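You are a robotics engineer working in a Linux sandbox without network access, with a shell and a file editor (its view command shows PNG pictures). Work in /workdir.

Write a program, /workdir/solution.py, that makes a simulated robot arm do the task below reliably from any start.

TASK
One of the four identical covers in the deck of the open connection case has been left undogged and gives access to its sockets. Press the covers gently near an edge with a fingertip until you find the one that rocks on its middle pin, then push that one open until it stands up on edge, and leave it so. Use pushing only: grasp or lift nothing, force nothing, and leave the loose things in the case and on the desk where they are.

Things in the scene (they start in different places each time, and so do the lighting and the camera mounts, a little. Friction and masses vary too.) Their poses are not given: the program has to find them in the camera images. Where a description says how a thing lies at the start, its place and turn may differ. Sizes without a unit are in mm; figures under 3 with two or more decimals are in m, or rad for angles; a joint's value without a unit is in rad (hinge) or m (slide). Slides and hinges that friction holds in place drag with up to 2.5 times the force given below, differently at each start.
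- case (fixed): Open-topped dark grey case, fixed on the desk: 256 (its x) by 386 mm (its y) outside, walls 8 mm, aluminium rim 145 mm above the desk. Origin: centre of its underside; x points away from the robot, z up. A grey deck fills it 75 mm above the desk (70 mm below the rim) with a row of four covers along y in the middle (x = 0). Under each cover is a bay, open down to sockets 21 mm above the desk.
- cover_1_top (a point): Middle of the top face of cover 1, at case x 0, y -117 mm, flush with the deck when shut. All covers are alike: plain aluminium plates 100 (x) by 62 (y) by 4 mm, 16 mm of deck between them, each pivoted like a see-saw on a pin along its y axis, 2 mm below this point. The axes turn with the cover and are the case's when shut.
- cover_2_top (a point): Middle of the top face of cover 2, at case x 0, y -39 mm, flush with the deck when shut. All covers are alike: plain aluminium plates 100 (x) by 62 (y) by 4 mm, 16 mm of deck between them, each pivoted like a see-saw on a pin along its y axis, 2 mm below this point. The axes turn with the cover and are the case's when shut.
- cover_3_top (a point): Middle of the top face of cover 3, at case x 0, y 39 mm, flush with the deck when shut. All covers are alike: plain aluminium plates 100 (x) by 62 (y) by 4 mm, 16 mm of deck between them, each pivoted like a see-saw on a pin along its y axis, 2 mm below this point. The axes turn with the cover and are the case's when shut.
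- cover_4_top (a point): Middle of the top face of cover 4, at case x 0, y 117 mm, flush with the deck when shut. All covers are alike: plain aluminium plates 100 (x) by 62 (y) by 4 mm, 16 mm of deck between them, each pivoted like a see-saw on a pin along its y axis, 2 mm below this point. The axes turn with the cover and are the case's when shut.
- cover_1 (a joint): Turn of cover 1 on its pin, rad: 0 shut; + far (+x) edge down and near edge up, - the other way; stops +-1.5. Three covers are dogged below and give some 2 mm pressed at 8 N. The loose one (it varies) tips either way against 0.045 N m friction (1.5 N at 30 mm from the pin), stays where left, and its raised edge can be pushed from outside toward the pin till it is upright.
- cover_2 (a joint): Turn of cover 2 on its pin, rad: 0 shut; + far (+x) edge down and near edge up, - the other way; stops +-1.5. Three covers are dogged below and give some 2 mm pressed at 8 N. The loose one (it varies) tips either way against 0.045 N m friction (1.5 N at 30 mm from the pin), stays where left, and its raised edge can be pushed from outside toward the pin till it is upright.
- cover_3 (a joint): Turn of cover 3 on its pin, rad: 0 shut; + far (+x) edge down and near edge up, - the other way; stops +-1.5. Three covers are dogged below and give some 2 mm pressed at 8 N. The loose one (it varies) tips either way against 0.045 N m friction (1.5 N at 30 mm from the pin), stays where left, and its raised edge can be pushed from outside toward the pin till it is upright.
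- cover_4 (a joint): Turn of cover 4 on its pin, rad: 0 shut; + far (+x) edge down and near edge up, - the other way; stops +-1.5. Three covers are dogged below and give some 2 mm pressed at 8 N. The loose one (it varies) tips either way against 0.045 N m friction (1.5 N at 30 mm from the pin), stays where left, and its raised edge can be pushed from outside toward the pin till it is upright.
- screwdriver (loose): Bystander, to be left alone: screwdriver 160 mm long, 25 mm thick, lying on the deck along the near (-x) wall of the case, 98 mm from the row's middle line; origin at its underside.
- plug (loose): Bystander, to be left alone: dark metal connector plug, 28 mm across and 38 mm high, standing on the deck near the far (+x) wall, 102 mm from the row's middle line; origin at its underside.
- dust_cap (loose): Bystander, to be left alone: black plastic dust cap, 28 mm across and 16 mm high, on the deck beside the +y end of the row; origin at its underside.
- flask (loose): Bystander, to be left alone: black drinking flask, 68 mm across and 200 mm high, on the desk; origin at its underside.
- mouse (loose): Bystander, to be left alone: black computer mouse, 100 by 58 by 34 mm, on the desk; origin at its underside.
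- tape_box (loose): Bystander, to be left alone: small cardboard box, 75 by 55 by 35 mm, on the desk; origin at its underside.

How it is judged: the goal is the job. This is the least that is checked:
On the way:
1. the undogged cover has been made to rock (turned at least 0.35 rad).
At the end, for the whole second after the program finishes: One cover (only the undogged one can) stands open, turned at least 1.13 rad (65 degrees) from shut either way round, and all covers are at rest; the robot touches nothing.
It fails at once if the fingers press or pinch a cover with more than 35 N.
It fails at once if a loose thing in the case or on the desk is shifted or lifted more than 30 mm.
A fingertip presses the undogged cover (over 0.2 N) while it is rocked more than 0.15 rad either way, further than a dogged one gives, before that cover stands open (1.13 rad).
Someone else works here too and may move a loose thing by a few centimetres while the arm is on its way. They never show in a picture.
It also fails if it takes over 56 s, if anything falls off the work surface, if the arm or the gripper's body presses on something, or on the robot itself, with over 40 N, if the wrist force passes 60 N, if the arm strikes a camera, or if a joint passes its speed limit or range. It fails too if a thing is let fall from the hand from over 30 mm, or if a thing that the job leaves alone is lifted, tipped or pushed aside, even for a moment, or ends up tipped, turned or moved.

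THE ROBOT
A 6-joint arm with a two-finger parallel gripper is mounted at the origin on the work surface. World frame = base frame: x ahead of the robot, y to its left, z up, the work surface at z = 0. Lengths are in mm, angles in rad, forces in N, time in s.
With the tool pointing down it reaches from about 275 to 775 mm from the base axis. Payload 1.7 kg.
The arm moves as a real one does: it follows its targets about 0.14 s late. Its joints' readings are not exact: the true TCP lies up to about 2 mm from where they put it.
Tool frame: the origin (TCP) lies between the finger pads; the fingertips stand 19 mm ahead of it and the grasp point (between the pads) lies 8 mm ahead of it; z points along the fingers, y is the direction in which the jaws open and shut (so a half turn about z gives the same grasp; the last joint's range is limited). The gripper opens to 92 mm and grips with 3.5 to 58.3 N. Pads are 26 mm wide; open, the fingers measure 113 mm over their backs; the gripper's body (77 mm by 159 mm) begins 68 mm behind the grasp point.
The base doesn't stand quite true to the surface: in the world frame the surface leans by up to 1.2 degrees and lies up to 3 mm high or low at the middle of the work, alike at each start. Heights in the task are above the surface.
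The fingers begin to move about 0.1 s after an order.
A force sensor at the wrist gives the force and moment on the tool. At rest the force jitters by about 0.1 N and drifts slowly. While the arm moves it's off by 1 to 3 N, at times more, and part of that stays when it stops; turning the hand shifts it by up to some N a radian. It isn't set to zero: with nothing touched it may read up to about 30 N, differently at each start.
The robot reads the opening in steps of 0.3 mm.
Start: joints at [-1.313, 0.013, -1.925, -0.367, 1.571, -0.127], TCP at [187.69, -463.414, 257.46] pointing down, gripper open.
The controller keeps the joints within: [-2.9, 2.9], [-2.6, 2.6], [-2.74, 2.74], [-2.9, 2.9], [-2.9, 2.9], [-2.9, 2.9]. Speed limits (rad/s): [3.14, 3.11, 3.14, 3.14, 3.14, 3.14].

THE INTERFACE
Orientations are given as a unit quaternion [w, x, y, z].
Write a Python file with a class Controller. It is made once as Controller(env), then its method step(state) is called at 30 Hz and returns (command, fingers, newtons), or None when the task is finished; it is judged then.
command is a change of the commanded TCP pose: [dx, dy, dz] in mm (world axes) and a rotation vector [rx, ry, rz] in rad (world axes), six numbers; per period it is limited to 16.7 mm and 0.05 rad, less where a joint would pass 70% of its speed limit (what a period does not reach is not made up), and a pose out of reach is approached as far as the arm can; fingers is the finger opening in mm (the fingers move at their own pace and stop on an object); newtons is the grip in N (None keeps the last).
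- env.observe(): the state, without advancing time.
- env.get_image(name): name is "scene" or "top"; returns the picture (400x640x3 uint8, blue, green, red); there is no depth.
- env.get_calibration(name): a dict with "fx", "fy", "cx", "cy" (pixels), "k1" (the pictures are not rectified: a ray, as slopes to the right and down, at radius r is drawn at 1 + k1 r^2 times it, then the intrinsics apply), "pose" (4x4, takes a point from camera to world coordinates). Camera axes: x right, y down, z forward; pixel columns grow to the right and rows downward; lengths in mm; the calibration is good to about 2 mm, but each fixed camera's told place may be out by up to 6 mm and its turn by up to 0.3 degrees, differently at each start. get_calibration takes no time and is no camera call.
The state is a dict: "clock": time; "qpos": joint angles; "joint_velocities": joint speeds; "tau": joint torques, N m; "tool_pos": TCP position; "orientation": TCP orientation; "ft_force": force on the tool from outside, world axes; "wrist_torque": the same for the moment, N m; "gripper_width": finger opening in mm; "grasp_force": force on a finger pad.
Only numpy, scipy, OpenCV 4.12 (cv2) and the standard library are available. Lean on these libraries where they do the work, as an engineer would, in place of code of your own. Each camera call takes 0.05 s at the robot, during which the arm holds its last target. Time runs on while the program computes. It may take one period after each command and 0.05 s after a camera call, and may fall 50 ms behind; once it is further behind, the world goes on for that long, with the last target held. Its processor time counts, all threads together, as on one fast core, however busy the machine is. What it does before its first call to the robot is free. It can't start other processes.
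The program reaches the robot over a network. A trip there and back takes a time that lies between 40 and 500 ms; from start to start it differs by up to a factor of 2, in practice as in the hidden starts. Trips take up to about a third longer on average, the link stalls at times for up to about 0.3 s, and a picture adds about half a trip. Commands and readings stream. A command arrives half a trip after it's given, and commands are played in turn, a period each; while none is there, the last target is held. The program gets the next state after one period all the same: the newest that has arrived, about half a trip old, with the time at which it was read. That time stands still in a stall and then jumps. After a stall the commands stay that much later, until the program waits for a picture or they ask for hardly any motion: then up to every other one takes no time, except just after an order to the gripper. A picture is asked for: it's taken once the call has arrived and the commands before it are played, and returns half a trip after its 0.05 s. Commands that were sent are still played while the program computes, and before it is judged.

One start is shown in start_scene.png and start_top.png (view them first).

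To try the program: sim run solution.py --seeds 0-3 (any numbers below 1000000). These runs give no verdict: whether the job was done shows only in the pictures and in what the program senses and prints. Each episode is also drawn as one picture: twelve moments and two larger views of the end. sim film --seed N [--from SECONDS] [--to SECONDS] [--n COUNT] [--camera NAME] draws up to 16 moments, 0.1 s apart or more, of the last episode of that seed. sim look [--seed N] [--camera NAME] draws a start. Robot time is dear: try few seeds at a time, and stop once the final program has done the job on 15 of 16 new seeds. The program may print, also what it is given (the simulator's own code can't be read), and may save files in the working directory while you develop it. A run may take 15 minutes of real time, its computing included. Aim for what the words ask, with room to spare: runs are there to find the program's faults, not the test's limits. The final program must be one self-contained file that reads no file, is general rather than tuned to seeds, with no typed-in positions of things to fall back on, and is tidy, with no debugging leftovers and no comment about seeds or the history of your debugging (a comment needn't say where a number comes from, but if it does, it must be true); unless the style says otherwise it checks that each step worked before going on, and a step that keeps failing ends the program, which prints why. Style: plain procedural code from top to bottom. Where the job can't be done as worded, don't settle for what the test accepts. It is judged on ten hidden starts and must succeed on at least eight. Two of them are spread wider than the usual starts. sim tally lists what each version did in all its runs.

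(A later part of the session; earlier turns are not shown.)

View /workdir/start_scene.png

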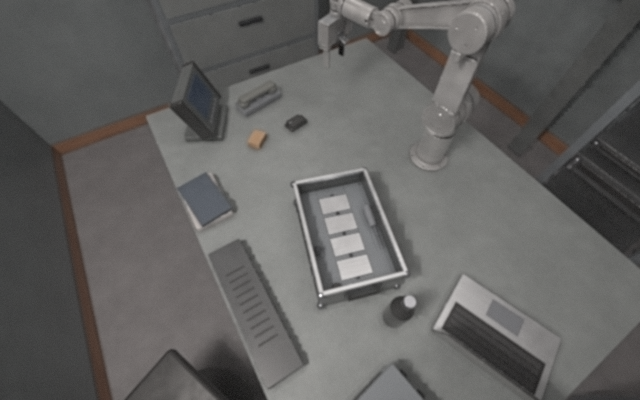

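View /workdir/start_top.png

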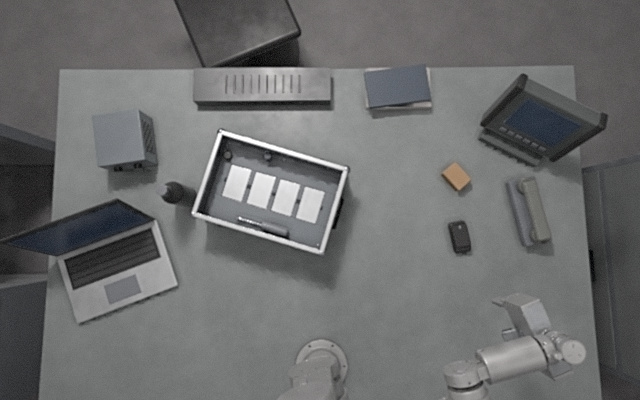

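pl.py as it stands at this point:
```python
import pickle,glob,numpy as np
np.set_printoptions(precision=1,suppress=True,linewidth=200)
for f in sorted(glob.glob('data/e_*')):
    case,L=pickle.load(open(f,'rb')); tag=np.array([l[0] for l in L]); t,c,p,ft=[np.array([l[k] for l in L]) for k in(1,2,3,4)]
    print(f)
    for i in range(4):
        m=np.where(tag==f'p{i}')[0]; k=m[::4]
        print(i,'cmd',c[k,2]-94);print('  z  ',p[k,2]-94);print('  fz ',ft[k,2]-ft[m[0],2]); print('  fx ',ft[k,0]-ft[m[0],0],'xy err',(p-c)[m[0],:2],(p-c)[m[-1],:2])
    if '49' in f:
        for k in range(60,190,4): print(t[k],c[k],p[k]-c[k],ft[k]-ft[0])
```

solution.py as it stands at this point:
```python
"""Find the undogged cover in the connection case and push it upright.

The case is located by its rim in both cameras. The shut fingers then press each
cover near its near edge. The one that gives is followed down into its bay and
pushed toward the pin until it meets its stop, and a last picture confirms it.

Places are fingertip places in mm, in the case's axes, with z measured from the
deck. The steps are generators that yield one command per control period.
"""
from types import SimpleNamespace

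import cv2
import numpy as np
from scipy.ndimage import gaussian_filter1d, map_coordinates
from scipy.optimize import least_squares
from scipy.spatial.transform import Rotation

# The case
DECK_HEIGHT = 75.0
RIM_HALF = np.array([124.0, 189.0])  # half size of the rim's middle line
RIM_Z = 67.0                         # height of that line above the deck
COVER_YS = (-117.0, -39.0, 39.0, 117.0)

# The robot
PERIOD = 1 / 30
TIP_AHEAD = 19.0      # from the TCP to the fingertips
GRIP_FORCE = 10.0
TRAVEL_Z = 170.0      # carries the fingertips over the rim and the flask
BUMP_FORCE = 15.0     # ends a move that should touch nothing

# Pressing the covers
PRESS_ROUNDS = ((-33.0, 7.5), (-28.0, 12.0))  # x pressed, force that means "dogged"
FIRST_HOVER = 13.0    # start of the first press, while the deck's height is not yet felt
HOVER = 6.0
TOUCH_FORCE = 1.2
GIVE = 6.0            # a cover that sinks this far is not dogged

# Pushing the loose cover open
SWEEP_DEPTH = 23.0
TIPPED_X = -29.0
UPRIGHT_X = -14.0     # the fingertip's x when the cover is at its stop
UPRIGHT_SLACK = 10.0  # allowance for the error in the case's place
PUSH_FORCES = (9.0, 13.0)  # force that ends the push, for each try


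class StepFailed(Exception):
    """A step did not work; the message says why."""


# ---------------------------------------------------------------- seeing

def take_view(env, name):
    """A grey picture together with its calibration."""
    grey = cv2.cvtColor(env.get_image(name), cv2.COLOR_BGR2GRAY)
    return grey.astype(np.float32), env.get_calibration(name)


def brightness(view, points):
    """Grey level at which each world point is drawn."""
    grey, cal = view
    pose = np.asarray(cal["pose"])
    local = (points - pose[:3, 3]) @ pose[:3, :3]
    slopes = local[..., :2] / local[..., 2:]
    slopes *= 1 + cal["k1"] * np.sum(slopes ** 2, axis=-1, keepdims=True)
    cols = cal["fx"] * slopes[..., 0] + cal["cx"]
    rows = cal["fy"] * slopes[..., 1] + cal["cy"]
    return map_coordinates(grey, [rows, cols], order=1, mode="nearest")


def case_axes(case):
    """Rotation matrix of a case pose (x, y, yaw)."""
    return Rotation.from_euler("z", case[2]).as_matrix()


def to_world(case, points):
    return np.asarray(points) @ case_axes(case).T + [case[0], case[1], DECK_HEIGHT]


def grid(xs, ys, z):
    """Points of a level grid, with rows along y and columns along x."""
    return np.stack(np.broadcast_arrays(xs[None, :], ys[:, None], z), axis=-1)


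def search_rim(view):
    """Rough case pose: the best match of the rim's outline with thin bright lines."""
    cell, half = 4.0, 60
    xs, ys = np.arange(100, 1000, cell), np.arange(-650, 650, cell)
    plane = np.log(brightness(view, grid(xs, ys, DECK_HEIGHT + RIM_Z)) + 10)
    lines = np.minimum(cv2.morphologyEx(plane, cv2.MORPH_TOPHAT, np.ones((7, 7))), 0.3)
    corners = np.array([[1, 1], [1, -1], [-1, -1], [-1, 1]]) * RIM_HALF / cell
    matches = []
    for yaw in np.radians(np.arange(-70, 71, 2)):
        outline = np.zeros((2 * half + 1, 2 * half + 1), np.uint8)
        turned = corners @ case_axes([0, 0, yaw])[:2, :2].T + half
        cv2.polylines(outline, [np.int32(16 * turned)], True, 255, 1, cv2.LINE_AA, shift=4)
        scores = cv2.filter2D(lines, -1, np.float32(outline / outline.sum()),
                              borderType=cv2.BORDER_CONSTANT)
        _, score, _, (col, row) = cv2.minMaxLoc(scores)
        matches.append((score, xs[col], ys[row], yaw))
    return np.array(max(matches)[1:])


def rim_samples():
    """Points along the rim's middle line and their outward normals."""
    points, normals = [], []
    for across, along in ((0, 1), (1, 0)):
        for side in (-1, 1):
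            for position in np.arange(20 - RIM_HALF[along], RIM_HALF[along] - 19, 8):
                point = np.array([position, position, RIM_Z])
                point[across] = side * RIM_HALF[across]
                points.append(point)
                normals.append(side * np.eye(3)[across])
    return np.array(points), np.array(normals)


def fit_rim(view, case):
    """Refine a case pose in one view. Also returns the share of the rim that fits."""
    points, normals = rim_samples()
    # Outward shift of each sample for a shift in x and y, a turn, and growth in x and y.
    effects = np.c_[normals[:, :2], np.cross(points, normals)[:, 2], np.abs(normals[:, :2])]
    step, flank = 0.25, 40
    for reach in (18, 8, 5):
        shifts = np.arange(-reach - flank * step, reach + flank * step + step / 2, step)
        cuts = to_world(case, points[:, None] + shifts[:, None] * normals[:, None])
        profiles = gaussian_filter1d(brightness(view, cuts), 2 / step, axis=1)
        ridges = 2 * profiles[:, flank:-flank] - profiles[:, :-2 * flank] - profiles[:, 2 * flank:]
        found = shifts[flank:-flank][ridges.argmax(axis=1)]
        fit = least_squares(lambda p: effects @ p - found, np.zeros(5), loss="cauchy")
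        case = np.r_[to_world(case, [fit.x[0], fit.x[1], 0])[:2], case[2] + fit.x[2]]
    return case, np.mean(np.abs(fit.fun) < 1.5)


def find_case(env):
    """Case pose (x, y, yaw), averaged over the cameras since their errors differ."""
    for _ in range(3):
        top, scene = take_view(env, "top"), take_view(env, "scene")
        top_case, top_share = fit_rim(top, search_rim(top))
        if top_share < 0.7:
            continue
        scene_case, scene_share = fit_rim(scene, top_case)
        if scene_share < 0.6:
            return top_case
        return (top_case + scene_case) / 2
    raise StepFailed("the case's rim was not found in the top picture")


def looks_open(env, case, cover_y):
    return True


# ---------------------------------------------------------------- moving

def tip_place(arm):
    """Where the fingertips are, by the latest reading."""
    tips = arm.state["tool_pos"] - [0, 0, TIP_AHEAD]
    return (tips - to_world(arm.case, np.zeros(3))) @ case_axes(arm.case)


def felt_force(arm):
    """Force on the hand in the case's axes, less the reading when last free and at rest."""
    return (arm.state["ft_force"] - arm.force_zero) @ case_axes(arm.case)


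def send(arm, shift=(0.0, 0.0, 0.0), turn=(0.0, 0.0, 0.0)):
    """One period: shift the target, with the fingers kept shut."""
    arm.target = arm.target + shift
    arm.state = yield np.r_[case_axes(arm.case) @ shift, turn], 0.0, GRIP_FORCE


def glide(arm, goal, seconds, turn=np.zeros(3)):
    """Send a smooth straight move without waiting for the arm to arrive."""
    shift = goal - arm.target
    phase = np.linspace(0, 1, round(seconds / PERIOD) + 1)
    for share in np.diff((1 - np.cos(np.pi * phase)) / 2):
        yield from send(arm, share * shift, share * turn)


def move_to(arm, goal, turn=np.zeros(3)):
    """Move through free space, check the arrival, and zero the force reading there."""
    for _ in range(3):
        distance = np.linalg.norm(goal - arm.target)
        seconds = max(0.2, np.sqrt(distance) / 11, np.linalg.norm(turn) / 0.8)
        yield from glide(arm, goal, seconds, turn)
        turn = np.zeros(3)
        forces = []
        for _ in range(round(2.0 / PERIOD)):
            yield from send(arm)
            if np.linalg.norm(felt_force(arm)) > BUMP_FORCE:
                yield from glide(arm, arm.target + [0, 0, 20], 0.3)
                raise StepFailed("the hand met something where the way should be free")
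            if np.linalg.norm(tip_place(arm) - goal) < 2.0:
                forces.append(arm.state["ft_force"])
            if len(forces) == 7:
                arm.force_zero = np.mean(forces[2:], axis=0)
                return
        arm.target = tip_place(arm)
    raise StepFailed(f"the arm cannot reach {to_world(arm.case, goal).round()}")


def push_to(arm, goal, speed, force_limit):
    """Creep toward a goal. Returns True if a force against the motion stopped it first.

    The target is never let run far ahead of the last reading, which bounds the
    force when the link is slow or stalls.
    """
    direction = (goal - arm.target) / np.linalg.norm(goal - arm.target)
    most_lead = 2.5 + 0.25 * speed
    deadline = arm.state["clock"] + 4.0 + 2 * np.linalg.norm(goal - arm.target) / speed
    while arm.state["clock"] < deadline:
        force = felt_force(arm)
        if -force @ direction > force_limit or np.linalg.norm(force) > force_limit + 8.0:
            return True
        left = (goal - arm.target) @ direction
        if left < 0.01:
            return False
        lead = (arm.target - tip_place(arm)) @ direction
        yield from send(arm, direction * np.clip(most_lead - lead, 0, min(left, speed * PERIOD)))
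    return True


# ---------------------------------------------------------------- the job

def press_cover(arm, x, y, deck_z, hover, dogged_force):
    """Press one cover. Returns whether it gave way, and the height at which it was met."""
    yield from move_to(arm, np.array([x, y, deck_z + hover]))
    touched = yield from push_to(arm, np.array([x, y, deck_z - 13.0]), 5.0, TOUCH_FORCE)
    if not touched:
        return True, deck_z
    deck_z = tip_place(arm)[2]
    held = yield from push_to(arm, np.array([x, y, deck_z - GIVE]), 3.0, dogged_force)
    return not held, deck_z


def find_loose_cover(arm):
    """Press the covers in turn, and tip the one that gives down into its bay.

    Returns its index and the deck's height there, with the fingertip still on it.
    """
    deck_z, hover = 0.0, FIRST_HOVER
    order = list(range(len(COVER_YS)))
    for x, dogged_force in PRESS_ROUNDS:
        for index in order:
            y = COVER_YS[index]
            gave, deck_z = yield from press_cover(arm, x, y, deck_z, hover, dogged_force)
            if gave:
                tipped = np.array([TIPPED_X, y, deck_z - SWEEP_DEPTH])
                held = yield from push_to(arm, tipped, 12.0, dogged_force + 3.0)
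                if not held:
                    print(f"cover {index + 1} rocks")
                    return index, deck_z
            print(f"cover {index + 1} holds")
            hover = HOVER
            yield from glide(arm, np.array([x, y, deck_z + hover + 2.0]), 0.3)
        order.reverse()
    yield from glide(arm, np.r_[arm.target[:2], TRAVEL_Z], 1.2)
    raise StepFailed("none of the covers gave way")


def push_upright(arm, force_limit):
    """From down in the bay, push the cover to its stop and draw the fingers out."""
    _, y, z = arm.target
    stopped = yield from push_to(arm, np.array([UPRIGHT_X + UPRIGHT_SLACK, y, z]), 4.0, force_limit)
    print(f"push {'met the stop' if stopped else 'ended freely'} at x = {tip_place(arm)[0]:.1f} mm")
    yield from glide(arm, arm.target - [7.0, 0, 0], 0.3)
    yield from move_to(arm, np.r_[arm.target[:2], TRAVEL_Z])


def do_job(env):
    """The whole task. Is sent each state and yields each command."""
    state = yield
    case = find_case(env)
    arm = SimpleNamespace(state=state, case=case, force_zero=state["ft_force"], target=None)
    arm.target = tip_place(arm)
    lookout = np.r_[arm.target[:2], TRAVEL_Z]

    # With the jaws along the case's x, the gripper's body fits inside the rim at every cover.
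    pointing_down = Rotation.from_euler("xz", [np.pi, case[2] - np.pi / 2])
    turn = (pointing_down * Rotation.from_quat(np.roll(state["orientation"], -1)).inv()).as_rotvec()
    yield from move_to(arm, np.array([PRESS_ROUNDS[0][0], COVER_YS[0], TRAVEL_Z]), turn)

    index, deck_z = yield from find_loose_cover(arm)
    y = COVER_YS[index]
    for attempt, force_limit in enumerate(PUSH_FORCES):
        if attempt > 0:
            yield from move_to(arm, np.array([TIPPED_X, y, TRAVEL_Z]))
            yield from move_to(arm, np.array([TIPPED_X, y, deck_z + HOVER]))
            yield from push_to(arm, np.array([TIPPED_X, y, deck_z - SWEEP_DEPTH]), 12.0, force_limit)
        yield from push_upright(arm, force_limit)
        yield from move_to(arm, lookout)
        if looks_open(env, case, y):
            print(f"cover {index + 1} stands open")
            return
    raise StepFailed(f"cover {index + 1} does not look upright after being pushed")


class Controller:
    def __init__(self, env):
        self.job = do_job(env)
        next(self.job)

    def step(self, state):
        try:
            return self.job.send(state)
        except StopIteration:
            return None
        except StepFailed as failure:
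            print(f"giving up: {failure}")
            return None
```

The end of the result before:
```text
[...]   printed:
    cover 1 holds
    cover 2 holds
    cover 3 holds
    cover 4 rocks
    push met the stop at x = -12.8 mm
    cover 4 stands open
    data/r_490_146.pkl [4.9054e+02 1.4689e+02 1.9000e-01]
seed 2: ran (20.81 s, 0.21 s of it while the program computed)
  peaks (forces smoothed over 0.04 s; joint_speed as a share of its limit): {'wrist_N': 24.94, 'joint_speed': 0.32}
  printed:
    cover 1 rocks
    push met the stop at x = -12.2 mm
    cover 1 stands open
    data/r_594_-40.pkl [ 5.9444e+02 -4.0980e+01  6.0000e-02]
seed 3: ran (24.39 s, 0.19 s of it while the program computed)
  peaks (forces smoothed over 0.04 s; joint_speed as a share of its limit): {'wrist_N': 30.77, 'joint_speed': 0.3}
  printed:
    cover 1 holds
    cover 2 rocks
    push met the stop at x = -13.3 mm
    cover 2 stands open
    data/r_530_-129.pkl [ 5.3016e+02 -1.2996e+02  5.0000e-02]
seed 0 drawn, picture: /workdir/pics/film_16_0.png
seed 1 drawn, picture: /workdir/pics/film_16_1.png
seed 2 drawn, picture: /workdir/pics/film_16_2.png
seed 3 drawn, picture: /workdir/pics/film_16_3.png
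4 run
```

```bash
cd /workdir; cat > pl.py <<'E'
import pickle,sys,numpy as np
np.set_printoptions(precision=1,suppress=True,linewidth=200)
for f in sys.argv[2:]:
    case,L,V=pickle.load(open(f,'rb')); print(f)
    for l in L[::int(sys.argv[1])]:
        if np.linalg.norm(l[7:10])>1.5 and l[6]<60: print(l[0].round(2),l[1:4],l[4:7],l[7:10])
E
python3 pl.py 4 data/r_530* data/r_490*
cat > ends.py <<'E'
import pickle,glob,sys,cv2,numpy as np,os
from solution import *
rows=[]
for f in sys.argv[1:]:
    case,L,V=pickle.load(open(f,'rb')); t=[]
    for n,v in (V[0],V[-2],V[-1]):
        c=fit_rim(v,case)[0]
        t.append(np.clip(brightness(v,to_world(c,grid(np.arange(130,-130,-.7),np.arange(200,-200,-.7),0))).T*1.3,0,255))
    rows.append(np.hstack(t))
cv2.imwrite('m.png',np.vstack(rows))
E
python3 ends.py data/r_*
```

View /workdir/m.png

```text
data/r_530_-129.pkl
7.32 [ -33.  -117.    -1.9] [ -32.9 -117.3    0.1] [-2.6  1.2  3. ]
7.48 [ -33.  -117.    -2.3] [ -32.9 -117.3   -0.5] [-3.9  1.9  5. ]
7.62 [ -33.  -117.    -2.3] [ -32.9 -117.3   -0.8] [-7.   3.2  8.4]
7.75 [ -33.  -117.     3.7] [ -32.9 -117.4   -1. ] [-9.1  4.3 10.8]
7.88 [ -33.  -117.     8.1] [ -32.9 -117.4   -1.1] [-9.8  4.6 11.8]
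10.68 [-33.  -39.   -0.9] [-32.9 -39.2   0.9] [-1.4  0.5  2.2]
10.81 [-33.  -39.   -1.3] [-32.9 -39.2   0.5] [-3.4  1.5  4.1]
10.95 [-33.  -39.   -1.7] [-32.9 -39.2  -0.2] [-3.2  1.3  4.2]
11.08 [-33.  -39.   -2.1] [-32.9 -39.2  -0.7] [-2.9  1.2  4. ]
11.22 [-33.  -39.   -2.5] [-32.9 -39.2  -1.2] [-2.9  1.1  4.3]
11.36 [-33.  -39.   -2.9] [-32.9 -39.2  -1.5] [-2.7  1.1  4.1]
11.49 [-33.  -39.   -3.3] [-32.9 -39.2  -1.8] [-2.7  1.1  3.9]
11.61 [-33.  -39.   -3.7] [-32.9 -39.2  -2.2] [-2.2  1.3  3.9]
11.75 [-33.  -39.   -4.1] [-32.9 -39.2  -2.6] [-1.9  1.3  3.8]
11.87 [-33.  -39.   -4.5] [-32.8 -39.2  -3. ] [-1.5  1.4  3.8]
12.01 [-33.  -39.   -4.9] [-32.8 -39.2  -3.4] [-1.1  1.5  3.8]
12.13 [-32.8 -39.   -5.9] [-32.8 -39.2  -3.7] [-0.6  1.7  4. ]
12.29 [-32.5 -39.   -7.5] [-32.8 -39.2  -4.1] [-0.1  1.9  4.2]
12.41 [-32.1 -39.   -9. ] [-32.7 -39.2  -4.8] [0.2 2.1 4.5]
12.55 [-31.7 -39.  -10.6] [-32.5 -39.2  -6.4] [1.5 1.1 4.8]
12.68 [-31.4 -39.  -12.1] [-32.5 -39.2  -8.3] [ 1.4 -0.2  4.8]
12.82 [-31.  -39.  -13.7] [-32.5 -39.  -10.4] [ 0.6 -0.6  4.7]
12.95 [-30.6 -39.  -15.3] [-32.  -39.  -11.8] [ 0.7 -0.1  4.6]
13.08 [-30.3 -39.  -16.8] [-31.4 -39.  -13.1] [0.3 0.2 4.8]
13.22 [-29.9 -39.  -18.4] [-30.8 -39.  -14.6] [-0.1  0.2  4.9]
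13.36 [-29.5 -39.  -19.9] [-30.5 -39.1 -16.2] [-0.2  0.3  4.9]
13.48 [-29.2 -39.  -21.5] [-30.2 -39.1 -17.6] [-0.1  0.3  4.7]
13.62 [-28.7 -39.  -22.1] [-29.8 -39.2 -19.2] [-0.5  0.   4.2]
13.75 [-28.2 -39.  -22.1] [-29.4 -39.2 -20.7] [-1.  -0.1  4.7]
13.89 [-27.7 -39.  -22.1] [-29.1 -39.2 -21.8] [-1.  -0.2  4.1]
13.99 [-27.1 -39.  -22.1] [-28.8 -39.2 -22. ] [-2.1  0.1  3.2]
14.13 [-26.6 -39.  -22.1] [-28.4 -39.2 -22.2] [-3.6  0.2  1.4]
14.29 [-26.1 -39.  -22.1] [-28.  -39.2 -22.4] [-4.6 -0.1 -0.3]
14.42 [-25.5 -39.  -22.1] [-27.3 -39.2 -22.2] [-4.7  0.1 -0.3]
14.56 [-25.  -39.  -22.1] [-26.5 -39.2 -21.9] [-5.2  0.3 -0.6]
14.66 [-24.5 -39.  -22.1] [-26.  -39.2 -21.9] [-5.5  0.3 -0.7]
14.79 [-23.9 -39.  -22.1] [-25.4 -39.3 -21.8] [-5.5  0.4 -0.8]
14.93 [-23.4 -39.  -22.1] [-24.9 -39.3 -21.8] [-5.6  0.2 -0.8]
14.93 [-22.9 -39.  -22.1] [-24.9 -39.3 -21.8] [-5.6  0.2 -0.8]
15.22 [-22.3 -39.  -22.1] [-23.9 -39.3 -21.9] [-5.5  0.  -1. ]
15.36 [-21.8 -39.  -22.1] [-23.7 -39.3 -21.9] [-5.5 -0.  -0.9]
15.48 [-21.3 -39.  -22.1] [-23.3 -39.3 -21.9] [-5.4 -0.  -1.2]
15.62 [-20.7 -39.  -22.1] [-22.8 -39.3 -22. ] [-5.3 -0.  -1.2]
15.75 [-20.2 -39.  -22.1] [-22.3 -39.3 -22. ] [-5.2 -0.2 -1.3]
15.88 [-19.7 -39.  -22.1] [-21.8 -39.2 -22.1] [-5.3 -0.2 -1.5]
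16.02 [-19.1 -39.  -22.1] [-21.3 -39.2 -22.1] [-5.4 -0.4 -1.6]
16.16 [-18.6 -39.  -22.1] [-20.8 -39.2 -22.2] [-5.4 -0.2 -1.8]
16.27 [-18.1 -39.  -22.1] [-20.3 -39.2 -22.2] [-5.4 -0.3 -1.7]
16.41 [-17.5 -39.  -22.1] [-19.8 -39.2 -22.3] [-5.7 -0.4 -1.8]
16.56 [-17.  -39.  -22.1] [-19.3 -39.2 -22.3] [-5.6 -0.3 -2.1]
16.69 [-16.5 -39.  -22.1] [-18.8 -39.2 -22.3] [-5.7 -0.4 -2.3]
16.82 [-15.9 -39.  -22.1] [-18.3 -39.2 -22.4] [-5.7 -0.4 -2.5]
16.96 [-15.4 -39.  -22.1] [-17.8 -39.1 -22.4] [-5.7 -0.1 -2.4]
17.09 [-14.9 -39.  -22.1] [-17.2 -39.1 -22.5] [-5.5 -0.1 -2.5]
17.21 [-14.3 -39.  -22.1] [-16.8 -39.1 -22.5] [-5.3 -0.3 -2.7]
17.35 [-13.8 -39.  -22.1] [-16.3 -39.1 -22.5] [-5.3 -0.2 -2.8]
17.49 [-13.3 -39.  -22.1] [-15.7 -39.1 -22.6] [-5.4 -0.1 -3.2]
17.61 [-12.7 -39.  -22.1] [-15.3 -39.1 -22.6] [-5.4 -0.2 -3.1]
17.75 [-12.2 -39.  -22.1] [-14.7 -39.1 -22.6] [-5.1 -0.4 -3.3]
17.88 [-11.7 -39.  -22.1] [-14.2 -39.1 -22.7] [-5.1 -0.2 -3.6]
17.99 [-11.1 -39.  -22.1] [-13.8 -39.1 -22.7] [-5.  -0.3 -3.6]
18.15 [-10.6 -39.  -22.1] [-13.3 -39.1 -22.8] [-10.1   0.4   1.1]
18.28 [-13.5 -39.  -22.1] [-13.3 -39.1 -22.8] [-15.9   2.2   5.8]
18.42 [-17.4 -39.  -22.1] [-13.1 -39.1 -22.9] [-22.8   4.3  11.8]
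18.56 [-17.6 -39.  -19.2] [-13.1 -39.1 -22.9] [-26.4   5.4  15.1]
18.69 [-17.6 -39.   -6.5] [-13.3 -39.  -22.9] [-12.3  -0.8   8.5]
data/r_490_146.pkl
4.37 [ -33.  -117.    13.3] [ -32.5 -117.4   42.7] [ 0.6 -0.5  1.4]
7.28 [ -33.  -117.     0.7] [ -32.9 -117.3    2.7] [-3.6  0.6  3.8]
7.43 [ -33.  -117.     0.3] [ -33.  -117.3    2.1] [-6.5  1.2  7.5]
7.58 [ -33.  -117.     4.7] [ -32.9 -117.3    1.7] [-10.8   1.8  12.1]
7.7 [ -33.  -117.    10.5] [ -32.9 -117.3    1.6] [-11.3   1.8  13.1]
10.51 [-33.  -39.    1.4] [-33.  -39.2   3.2] [-1.5 -0.2  2.5]
10.63 [-33. -39.   1.] [-33.  -39.2   2.7] [-5.8  0.1  7. ]
10.77 [-33.  -39.    3.6] [-32.9 -39.2   2.4] [-9.4  0.2 10.9]
10.89 [-33.  -39.   10.3] [-32.9 -39.2   2.2] [-10.8   0.3  12.9]
11.04 [-33.  -37.7  11.5] [-33.4 -39.2   2.9] [ 1.5 -0.3  1.7]
13.7 [-33.   39.    2.2] [-32.9  38.8   4.2] [-3.3  0.   3.5]
13.83 [-33.   39.    1.8] [-32.9  38.8   3.7] [-4.5 -0.   5.5]
13.98 [-33.   39.    2.8] [-32.9  38.8   3.2] [-9.3 -0.3 10.8]
14.11 [-33.   39.    9.6] [-32.9  38.8   2.9] [-11.7  -0.5  13.6]
14.24 [-33.   39.3  12.2] [-33.   38.8   3. ] [0.4 0.5 6.8]
17.03 [-33.  117.    2.6] [-32.9 116.8   4.7] [-3.  -0.4  3.7]
17.16 [-33.  117.    2.2] [-32.9 116.8   4. ] [-2.7  0.2  3.7]
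17.3 [-33.  117.    1.8] [-32.9 116.8   3.3] [-2.5  0.3  3.5]
17.43 [-33.  117.    1.4] [-32.9 116.8   2.9] [-2.3  0.3  3.4]
17.52 [-33. 117.   1.] [-32.9 116.8   2.7] [-2.   0.3  3.4]
17.71 [-33.  117.    0.6] [-32.9 116.8   2.1] [-1.7  0.6  3.2]
17.84 [-33.  117.    0.2] [-32.9 116.8   1.7] [-1.4  0.8  3.5]
17.97 [-33.  117.   -0.2] [-32.9 116.8   1.3] [-1.1  0.7  3.4]
18.11 [-33.  117.   -0.6] [-32.8 116.8   1. ] [-0.7  0.7  3.5]
18.24 [-33. 117.  -1.] [-32.8 116.8   0.6] [-0.3  0.5  3.7]
18.36 [-32.6 117.   -2.5] [-32.8 116.8   0.2] [-0.1  0.4  3.6]
18.51 [-32.3 117.   -4.1] [-32.7 116.8  -0.2] [-0.2  0.3  3.8]
18.63 [-31.9 117.   -5.6] [-32.6 116.9  -1.4] [ 1.1 -0.   3.9]
18.74 [-31.5 117.   -7.2] [-32.5 116.9  -2.8] [ 1.6 -0.2  4.3]
18.91 [-31.2 117.   -8.8] [-32.5 116.9  -5.2] [ 1.4 -0.3  4.2]
19.04 [-30.8 117.  -10.3] [-32.5 116.9  -7. ] [ 0.9 -0.2  4.1]
19.18 [-30.4 117.  -11.9] [-32.2 116.9  -8.6] [ 0.4 -1.   4.2]
19.31 [-30.1 117.  -13.4] [-31.5 117.   -9.9] [ 0.8 -1.8  4.1]
19.44 [-29.7 117.  -15. ] [-31.  117.1 -11.3] [ 0.4 -1.2  4. ]
19.57 [-29.3 117.  -16.5] [-30.5 117.2 -12.6] [ 0.2 -0.8  4. ]
19.71 [-29. 117. -18.] [-30.1 117.3 -14.2] [-0.5 -0.5  4.2]
19.84 [-28.5 117.  -18. ] [-29.8 117.4 -15.8] [-0.3 -0.4  3.9]
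19.98 [-27.9 117.  -18. ] [-29.5 117.5 -17.3] [-0.6 -0.2  3.8]
20.11 [-27.4 117.  -18. ] [-29.1 117.4 -17.8] [-1.6  1.   2.5]
20.22 [-26.9 117.  -18. ] [-28.8 117.4 -17.9] [-2.6  2.   1.6]
20.38 [-26.3 117.  -18. ] [-28.3 117.2 -18.1] [-3.9  1.7 -0.1]
20.51 [-25.8 117.  -18. ] [-27.6 117.  -18. ] [-4.   1.2 -0.4]
20.64 [-25.3 117.  -18. ] [-26.9 116.8 -17.9] [-4.4  0.6 -0.5]
20.78 [-24.7 117.  -18. ] [-26.2 116.7 -17.7] [-4.6  0.4 -0.4]
20.91 [-24.2 117.  -18. ] [-25.6 116.7 -17.6] [-4.9  0.  -0.9]
21.04 [-23.7 117.  -18. ] [-25.  116.7 -17.6] [-4.7  0.1 -0.7]
21.18 [-23.1 117.  -18. ] [-24.4 116.7 -17.6] [-4.5 -0.1 -1.2]
21.31 [-22.6 117.  -18. ] [-23.9 116.7 -17.6] [-4.7 -0.1 -1.1]
21.44 [-22.1 117.  -18. ] [-23.3 116.7 -17.6] [-4.8 -0.2 -1.1]
21.54 [-21.5 117.  -18. ] [-22.9 116.7 -17.5] [-4.8  0.  -1.2]
21.7 [-21. 117. -18.] [-22.3 116.7 -17.6] [-4.8 -0.1 -1.1]
21.83 [-20.5 117.  -18. ] [-21.8 116.7 -17.5] [-4.7  0.1 -1.2]
21.98 [-19.9 117.  -18. ] [-21.2 116.7 -17.6] [-5.1 -0.  -1.7]
22.11 [-19.4 117.  -18. ] [-20.6 116.8 -17.5] [-4.8  0.2 -1.8]
22.23 [-18.9 117.  -18. ] [-20.2 116.8 -17.6] [-4.7  0.  -1.9]
22.38 [-18.3 117.  -18. ] [-19.6 116.8 -17.5] [-5.  -0.  -1.9]
22.5 [-17.8 117.  -18. ] [-19.1 116.8 -17.5] [-5.1  0.1 -1.9]
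22.63 [-17.3 117.  -18. ] [-18.6 116.8 -17.6] [-5.1  0.2 -2. ]
22.75 [-16.7 117.  -18. ] [-18.1 116.8 -17.5] [-4.8  0.2 -2.3]
22.88 [-16.2 117.  -18. ] [-17.6 116.7 -17.5] [-4.7  0.3 -2.2]
23.04 [-15.7 117.  -18. ] [-16.9 116.7 -17.5] [-4.9  0.4 -2.6]
23.18 [-15.1 117.  -18. ] [-16.4 116.7 -17.6] [-4.7  0.3 -2.6]
23.3 [-14.6 117.  -18. ] [-15.9 116.7 -17.5] [-4.7  0.4 -2.6]
23.44 [-14.1 117.  -18. ] [-15.3 116.7 -17.5] [-4.7  0.2 -3.1]
23.58 [-13.5 117.  -18. ] [-14.8 116.7 -17.5] [-4.7  0.3 -3. ]
23.7 [-13. 117. -18.] [-14.3 116.7 -17.5] [-4.5  0.3 -3.4]
23.84 [-12.5 117.  -18. ] [-13.7 116.7 -17.5] [-4.5 -0.  -3.4]
23.98 [-11.9 117.  -18. ] [-13.1 116.7 -17.5] [-4.2  0.2 -3.5]
24.1 [-11.4 117.  -18. ] [-12.8 116.7 -17.6] [-9.6 -0.8  0.9]
24.24 [-14.3 117.  -18. ] [-12.7 116.8 -17.6] [-16.1  -2.5   6.6]
24.38 [-18.2 117.  -18. ] [-12.6 116.8 -17.7] [-20.6  -3.7  11. ]
24.51 [-18.4 117.  -14.9] [-12.7 116.8 -17.7] [-9.9 -1.1  7.7]
[ WARN:0@3.698] global loadsave.cpp:1063 imwrite_ Unsupported depth image for selected encoder is fallbacked to CV_8U.
```

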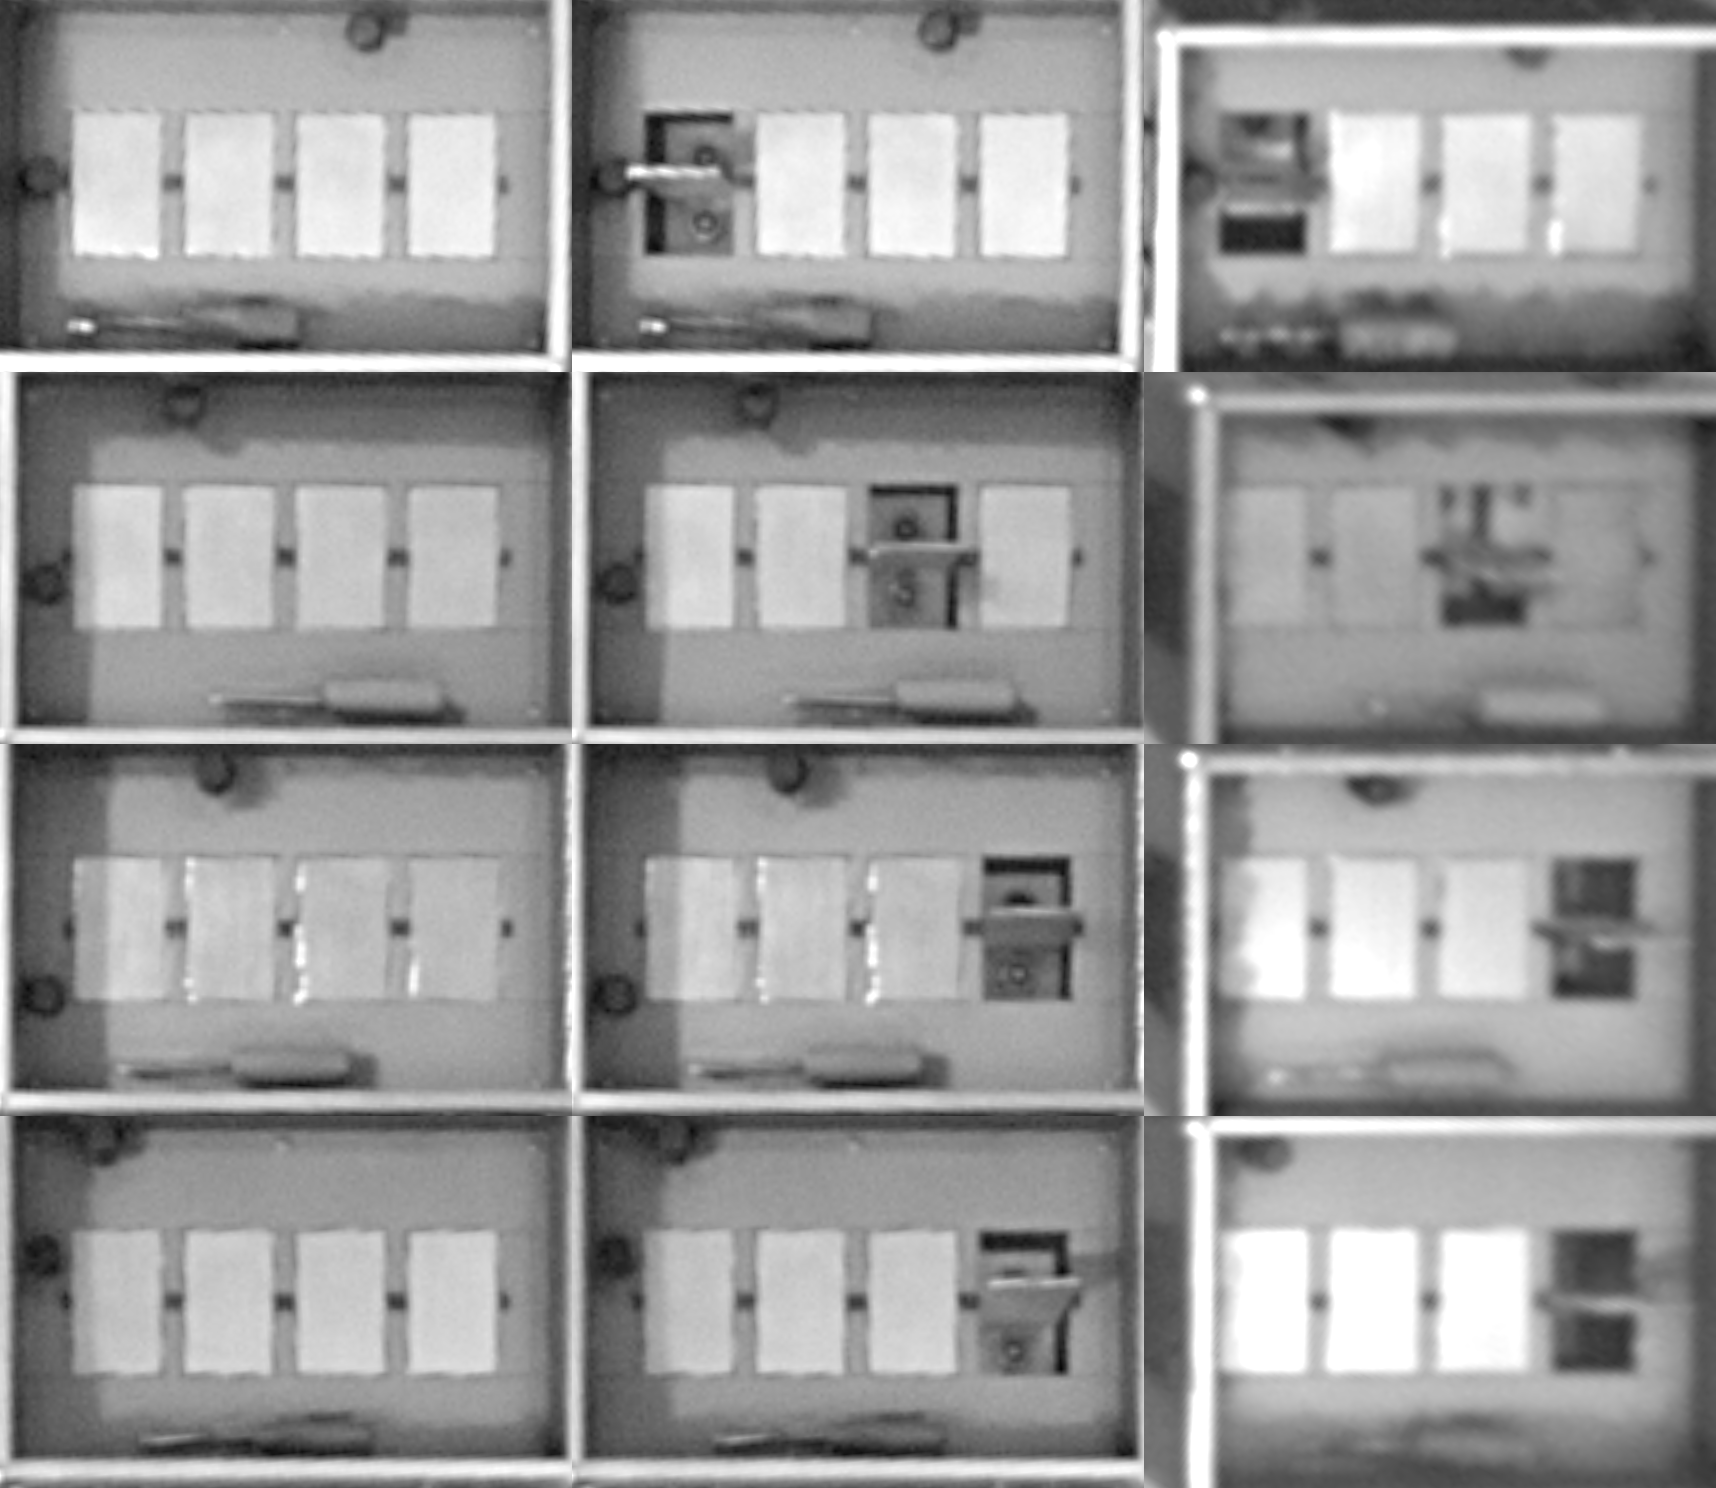

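```bash
cd /workdir; cat > ang.py <<'E'
import pickle,sys,numpy as np
from solution import *
np.set_printoptions(precision=0,suppress=True,linewidth=250)
A=np.radians(np.arange(20,100,3.)); print('     ',np.degrees(A))
for f in sys.argv[1:]:
    case,L,V=pickle.load(open(f,'rb')); y=L[L[:,3].argmin(),2]; print(f,y)
    for n,v in V[-2:]:
        c=fit_rim(v,case)[0]
        P=np.stack(np.broadcast_arrays(50*np.cos(A)[:,None],y+np.arange(-26,27,2.),50*np.sin(A)[:,None]-2),-1)
        b=[np.median(brightness(v,to_world(c,P+[d,0,0])),1) for d in(-6,0,6)]
        print(n[:3],'s',b[1]-(b[0]+b[2])/2);print(n[:3],'m',b[1]-np.maximum(b[0],b[2]))
E
python3 ang.py data/r_*
```

```text
      [20. 23. 26. 29. 32. 35. 38. 41. 44. 47. 50. 53. 56. 59. 62. 65. 68. 71. 74. 77. 80. 83. 86. 89. 92. 95. 98.]
data/r_490_146.pkl 117.0
top s [-64. -72. -75. -72. -60. -38.  -9.  16.  26.  29.  20.  13.  10.  10.   2.  -9. -16. -13. -28. -45.  -9.  62.  72.  11. -33. -25.   1.]
top m [-101. -105. -101.  -89.  -66.  -47.  -31.  -15.   -4.    8.   11.   10.   -4.   -8.  -18.  -23.  -30.  -15.  -56.  -97.  -51.   38.   66.  -10.  -69.  -48.   -9.]
sce s [-14.  -6.  -1.  -4.  -1.   2.   8.  14.  12.   3.  -6.  -2.   7.   5.  -8. -14.  -6.   2.   0.  -8.  -2.  23.  39.  25.  -3. -24. -24.]
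sce m [-16. -15. -15. -18. -19. -13.  -3.   9.  10.  -2. -10.  -7.   1.  -0. -12. -15. -14.  -9. -14. -25. -16.  23.  20. -13. -50. -66. -53.]
data/r_530_-129.pkl -38.99999999999999
top s [-53. -58. -63. -67. -52. -27.  -2.  16.  28.  22.  13.   6.   1.   1.   3.   4.  -0.  -4. -10. -29. -19.  20.  43.  18. -15. -12.  -2.]
top m [-81. -82. -80. -76. -52. -38. -24. -11.  -0.   4.   6.   4.  -4.  -7.  -8.  -6. -10. -12. -14. -50. -43.   5.  36.  12. -38. -30. -10.]
sce s [ -3.  -4.  -5.  -4.   1.   5.   5.   5.   3.   2.   2.   3.   5.   8.   5.  -2. -10. -12. -10.  -3.   2.   8.  14.   8.  -2.  -9. -11.]
sce m [ -9. -12. -17. -17. -10.  -5.  -1.   1.   3.   0.  -2.  -3.  -5.  -6. -12. -20. -22. -15. -15. -14.  -8.   3.  12.  -0. -13. -16. -12.]
data/r_594_-40.pkl -117.00000000000014
top s [ -9. -16. -25. -35. -44. -49. -53. -52. -45. -31. -10.  15.  29.  29.  23.  11.   8.  -3. -19. -37. -23.  25.  48.  18. -21. -19.  -5.]
top m [-66. -73. -80. -87. -90. -84. -74. -53. -61. -61. -46. -22.  -4.   6.  20.   2.  -7. -20. -23. -54. -46.  12.  43.  10. -43. -33.  -6.]
sce s [-22. -17. -11.  -3.   1.   2.   1.   1.   1.  -2.  -2.   2.   5.   6.   3.   2.   0.  -9. -13. -13.  -3.   9.  12.   6.  -1.  -5.  -4.]
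sce m [-43. -30. -17.  -3.  -2.  -0.  -0.   0.   1.  -3.  -2.   2.   5.   3.  -4. -10. -10. -16. -13. -21. -15.  -1.   7.   5.  -6.  -8.  -5.]
data/r_642_-102.pkl -117.00000000000001
top s [ 28.  24.  17.   8.  -3. -15. -25. -36. -39. -37. -39. -36. -30.  -8.  19.  38.  38.  26.  -2. -35. -44.  -3.  51.  34. -10. -22.  -9.]
top m [-20. -25. -32. -42. -53. -65. -73. -79. -71. -51. -47. -65. -69. -52. -23.   6.  26.  16. -14. -36. -58. -17.  42.  34. -28. -41. -14.]
sce s [-24. -22. -18. -13.  -7.  -1.   1.  -2.  -3.  -7.  -8.   1.  -0.   0.   1.  -1.  -2.  -1.  -8. -10.  -2.   8.  17.   3.  -4.  -2.  -2.]
sce m [-55. -46. -35. -24. -10.  -1.  -2.  -3.  -3.  -8.  -8.   0.  -2.  -1.   0.  -2.  -4.  -6. -17. -21. -17.  -2.  14.   2.  -9.  -6.  -3.]
```

```bash
cd /workdir; cat > ed.py <<'E'
s=open('solution.py').read()
def rep(a,b,new):
    global s
    i=s.index(a); j=s.index(b,i); s=s[:i]+new+s[j:]
rep('The case is located','Places are','''The case is located by its rim in both cameras. The shut fingers then press each
cover by its near edge. The one that gives is followed down into its bay and
pushed toward the pin until it is just short of its stop. Its angle is then
measured in the pictures, and it is pushed again if it leans too much.

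''')
rep('COVER_YS =','class StepFailed','''COVER_YS = (-117.0, -39.0, 39.0, 117.0)
COVER_HALF = 50.0                    # from the pin to the edge
PIN_DEPTH = 2.0                      # of the pin below the cover's top face

# The robot
PERIOD = 1 / 30
TIP_AHEAD = 19.0    # from the TCP to the fingertips
FINGER_BACK = 10.5  # from the middle of the shut fingers to their backs
GRIP_FORCE = 10.0
TRAVEL_Z = 170.0    # carries the fingertips over the rim and the flask
BUMP_FORCE = 15.0   # ends a move that should touch nothing

# Speeds, mm/s
FEEL_SPEED = 4.0    # where a contact is expected
PRESS_SPEED = 1.5   # where a hard resistance may come
SWEEP_SPEED = 8.0   # on a cover that is known to give

# Pressing the covers
PRESS_ROUNDS = ((-33.0, 7.0), (-28.0, 11.0))  # x pressed, force that means "dogged"
DECK_SLACK = 13.0   # allowance for the deck's height before it has been felt
HOVER = 5.0
TOUCH_FORCE = 1.2
GIVE = 4.0          # a cover that sinks this far without resisting is not dogged

# Pushing the loose cover open
SWEEP_DEPTH = 23.0
TIPPED_X = -29.0
SLOW_STRETCH = 5.0  # the last part of the push, where the stop could be met
PUSH_FORCE = 8.0
AIM_ANGLE = np.radians(83)
GOOD_ANGLE = np.radians(73)  # no further push from here on
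OPEN_ANGLE = np.radians(65)
MOST_PUSHES = 3
LAST_RETRY_TIME = 39.0


''')
rep('def looks_open','# ------','''def cover_angle(env, case, cover_y):
    """Turn of a cover whose far edge is raised, by the bright line of that edge."""
    angles = np.radians(np.arange(10, 93))
    edges = np.stack(np.broadcast_arrays(
        COVER_HALF * np.cos(angles)[:, None],
        cover_y + np.arange(-26, 27, 2),
        COVER_HALF * np.sin(angles)[:, None] - PIN_DEPTH), axis=-1)
    contrast = np.zeros(len(angles))
    for name in ("top", "scene"):
        view = take_view(env, name)
        seen_case, _ = fit_rim(view, case)  # fitting in this very view cancels the camera's error
        near, line, far = (
            np.median(brightness(view, to_world(seen_case, edges + [shift, 0, 0])), axis=1)
            for shift in (-6, 0, 6))
        contrast += line - np.maximum(near, far)
    return angles[contrast.argmax()]


''')
rep('def press_cover','class Controller','''def press_cover(arm, x, y, deck_z, hover, dogged_force):
    """Press one cover. Returns whether it gave way, and the height at which it was met."""
    yield from move_to(arm, np.array([x, y, deck_z + hover]))
    lowest = np.array([x, y, deck_z - DECK_SLACK])
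    touched = yield from push_to(arm, lowest, FEEL_SPEED, TOUCH_FORCE)
    if not touched:
        return True, deck_z
    deck_z = tip_place(arm)[2]
    lowest = np.array([x, y, min(deck_z - GIVE, arm.target[2] - 1.0)])
    held = yield from push_to(arm, lowest, PRESS_SPEED, dogged_force)
    return not held, deck_z


def find_loose_cover(arm):
    """Press the covers in turn, and tip the one that gives down into its bay.

    Returns its index and the deck's height there, with the fingertip still on it.
    """
    for x, dogged_force in PRESS_ROUNDS:
        deck_z, hover = 0.0, DECK_SLACK
        for index, y in enumerate(COVER_YS):
            gave, deck_z = yield from press_cover(arm, x, y, deck_z, hover, dogged_force)
            if gave:
                tipped = np.array([TIPPED_X, y, deck_z - SWEEP_DEPTH])
                held = yield from push_to(arm, tipped, SWEEP_SPEED, dogged_force + 2.0)
                if not held:
                    print(f"cover {index + 1} rocks")
                    return index, deck_z
            print(f"cover {index + 1} holds")
            hover = HOVER
            yield from glide(arm, np.array([x, y, deck_z + hover + 3.0]), 0.2)
    yield from glide(arm, np.r_[arm.target[:2], TRAVEL_Z], 1.2)
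    raise StepFailed("none of the covers gave way")


def finger_x_for(angle):
    """Where the fingertip, down in the bay, holds the cover at this angle."""
    corner = (PIN_DEPTH + (SWEEP_DEPTH - PIN_DEPTH) * np.cos(angle)) / np.sin(angle)
    return -corner - FINGER_BACK


def reenter_bay(arm, y, deck_z):
    """Bring the fingertip back down into the bay of the tipped cover."""
    yield from move_to(arm, np.array([TIPPED_X, y, TRAVEL_Z]))
    yield from move_to(arm, np.array([TIPPED_X, y, deck_z + HOVER]))
    bottom = np.array([TIPPED_X, y, deck_z - SWEEP_DEPTH])
    if (yield from push_to(arm, bottom, SWEEP_SPEED, PUSH_FORCE)):
        yield from glide(arm, np.r_[arm.target[:2], TRAVEL_Z], 1.2)
        raise StepFailed("the way back into the bay is blocked")


def push_upright(arm, end_x):
    """From down in the bay, push the cover toward its pin and draw the fingers out."""
    _, y, z = arm.target
    for x, speed in ((end_x - SLOW_STRETCH, FEEL_SPEED), (end_x, PRESS_SPEED)):
        if (yield from push_to(arm, np.array([x, y, z]), speed, PUSH_FORCE)):
            print("the cover resists, so the push ends early")
            break
    yield from glide(arm, np.array([TIPPED_X, y, z]), 0.4)
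    yield from move_to(arm, np.array([TIPPED_X, y, TRAVEL_Z]))


def do_job(env):
    """The whole task. Is sent each state and yields each command."""
    state = yield
    case = find_case(env)
    arm = SimpleNamespace(state=state, case=case, force_zero=state["ft_force"])
    arm.target = tip_place(arm)
    out_of_view = np.r_[arm.target[:2], TRAVEL_Z]

    # With the jaws along the case's x, the gripper's body fits inside the rim at every cover.
    wanted = Rotation.from_euler("xz", [np.pi, case[2] - np.pi / 2])
    turn = (wanted * Rotation.from_quat(np.roll(state["orientation"], -1)).inv()).as_rotvec()
    yield from move_to(arm, np.array([PRESS_ROUNDS[0][0], COVER_YS[0], TRAVEL_Z]), turn)
    if arm.state["gripper_width"] > 3.0:
        raise StepFailed("the fingers did not shut")

    index, deck_z = yield from find_loose_cover(arm)

    end_x = finger_x_for(AIM_ANGLE)
    for push in range(MOST_PUSHES):
        if push > 0:
            yield from reenter_bay(arm, COVER_YS[index], deck_z)
        yield from push_upright(arm, end_x)
        yield from move_to(arm, out_of_view)
        angle = cover_angle(env, case, COVER_YS[index])
        print(f"cover {index + 1} stands at {np.degrees(angle):.0f} degrees")
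        if angle >= GOOD_ANGLE or arm.state["clock"] > LAST_RETRY_TIME:
            break
        end_x += min(finger_x_for(GOOD_ANGLE + 0.1) - finger_x_for(angle), SLOW_STRETCH + 2.0)
    if angle < OPEN_ANGLE:
        raise StepFailed(f"cover {index + 1} could not be pushed upright")


''')
s=s.replace("finger_x_for(GOOD_ANGLE + 0.1) - finger_x_for(angle), SLOW_STRETCH + 2.0)","finger_x_for(RETRY_ANGLE) - finger_x_for(angle), MOST_CORRECTION)")
s=s.replace("MOST_PUSHES = 3\n","RETRY_ANGLE = np.radians(80)\nMOST_CORRECTION = 7.0\nMOST_PUSHES = 3\n")
open('solution.py','w').write(s)
E
python3 ed.py; mkdir -p old; mv data/r_* old/; cat solution.py tail.py > dbg.py; (cat dbg.py; echo "AIM_ANGLE=np.radians(64)") > dbg2.py; sim run dbg.py --seeds 4-7; sim run dbg2.py --seeds 8-9
```

```text
seed 4: ran (55.58 s, 0.17 s of it while the program computed)
  peaks (forces smoothed over 0.04 s; joint_speed as a share of its limit): {'wrist_N': 11.44, 'joint_speed': 0.5}
  printed:
    cover 1 holds
    cover 2 holds
    cover 3 holds
    cover 4 rocks
    cover 4 stands at 69 degrees
    cover 4 stands at 80 degrees
    data/r_561_56.pkl [ 5.612e+02  5.680e+01 -5.200e-01]
seed 5: ran (30.84 s, 0.18 s of it while the program computed)
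  peaks (forces smoothed over 0.04 s; joint_speed as a share of its limit): {'wrist_N': 12.04, 'joint_speed': 0.41}
  printed:
    cover 1 holds
    cover 2 holds
    cover 3 rocks
    cover 3 stands at 82 degrees
    data/r_485_129.pkl [ 4.8595e+02  1.2908e+02 -5.0000e-02]
seed 6: ran (24.02 s, 0.15 s of it while the program computed)
  peaks (forces smoothed over 0.04 s; joint_speed as a share of its limit): {'wrist_N': 7.01, 'joint_speed': 0.35}
  printed:
    cover 1 rocks
    cover 1 stands at 81 degrees
    data/r_551_-147.pkl [ 5.5190e+02 -1.4717e+02 -1.3000e-01]
seed 7: ran (46.72 s, 0.13 s of it while the program computed)
  peaks (forces smoothed over 0.04 s; joint_speed as a share of its limit): {'wrist_N': 11.56, 'joint_speed': 0.45}
  printed:
    cover 1 holds
    cover 2 rocks
    cover 2 stands at 71 degrees
    cover 2 stands at 81 degrees
    data/r_463_35.pkl [ 4.6374e+02  3.5060e+01 -3.4000e-01]
seed 4 drawn, picture: /workdir/pics/film_20_4.png
seed 5 drawn, picture: /workdir/pics/film_20_5.png
seed 6 drawn, picture: /workdir/pics/film_20_6.png
seed 7 drawn, picture: /workdir/pics/film_20_7.png
4 run
seed 8: ran (43.53 s, 0.2 s of it while the program computed)
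  peaks (forces smoothed over 0.04 s; joint_speed as a share of its limit): {'wrist_N': 10.79, 'joint_speed': 0.32}
  printed:
    cover 1 holds
    cover 2 rocks
    cover 2 stands at 65 degrees
    cover 2 stands at 80 degrees
    data/r_541_74.pkl [5.4181e+02 7.4370e+01 2.3000e-01]
seed 9: ran (39.05 s, 0.23 s of it while the program computed)
  peaks (forces smoothed over 0.04 s; joint_speed as a share of its limit): {'wrist_N': 5.78, 'joint_speed': 0.26}
  printed:
    cover 1 rocks
    cover 1 stands at 64 degrees
    cover 1 stands at 80 degrees
    data/r_534_-110.pkl [ 5.3423e+02 -1.1085e+02  2.3000e-01]
seed 8 drawn, picture: /workdir/pics/film_22_8.png
seed 9 drawn, picture: /workdir/pics/film_22_9.png
2 run
```

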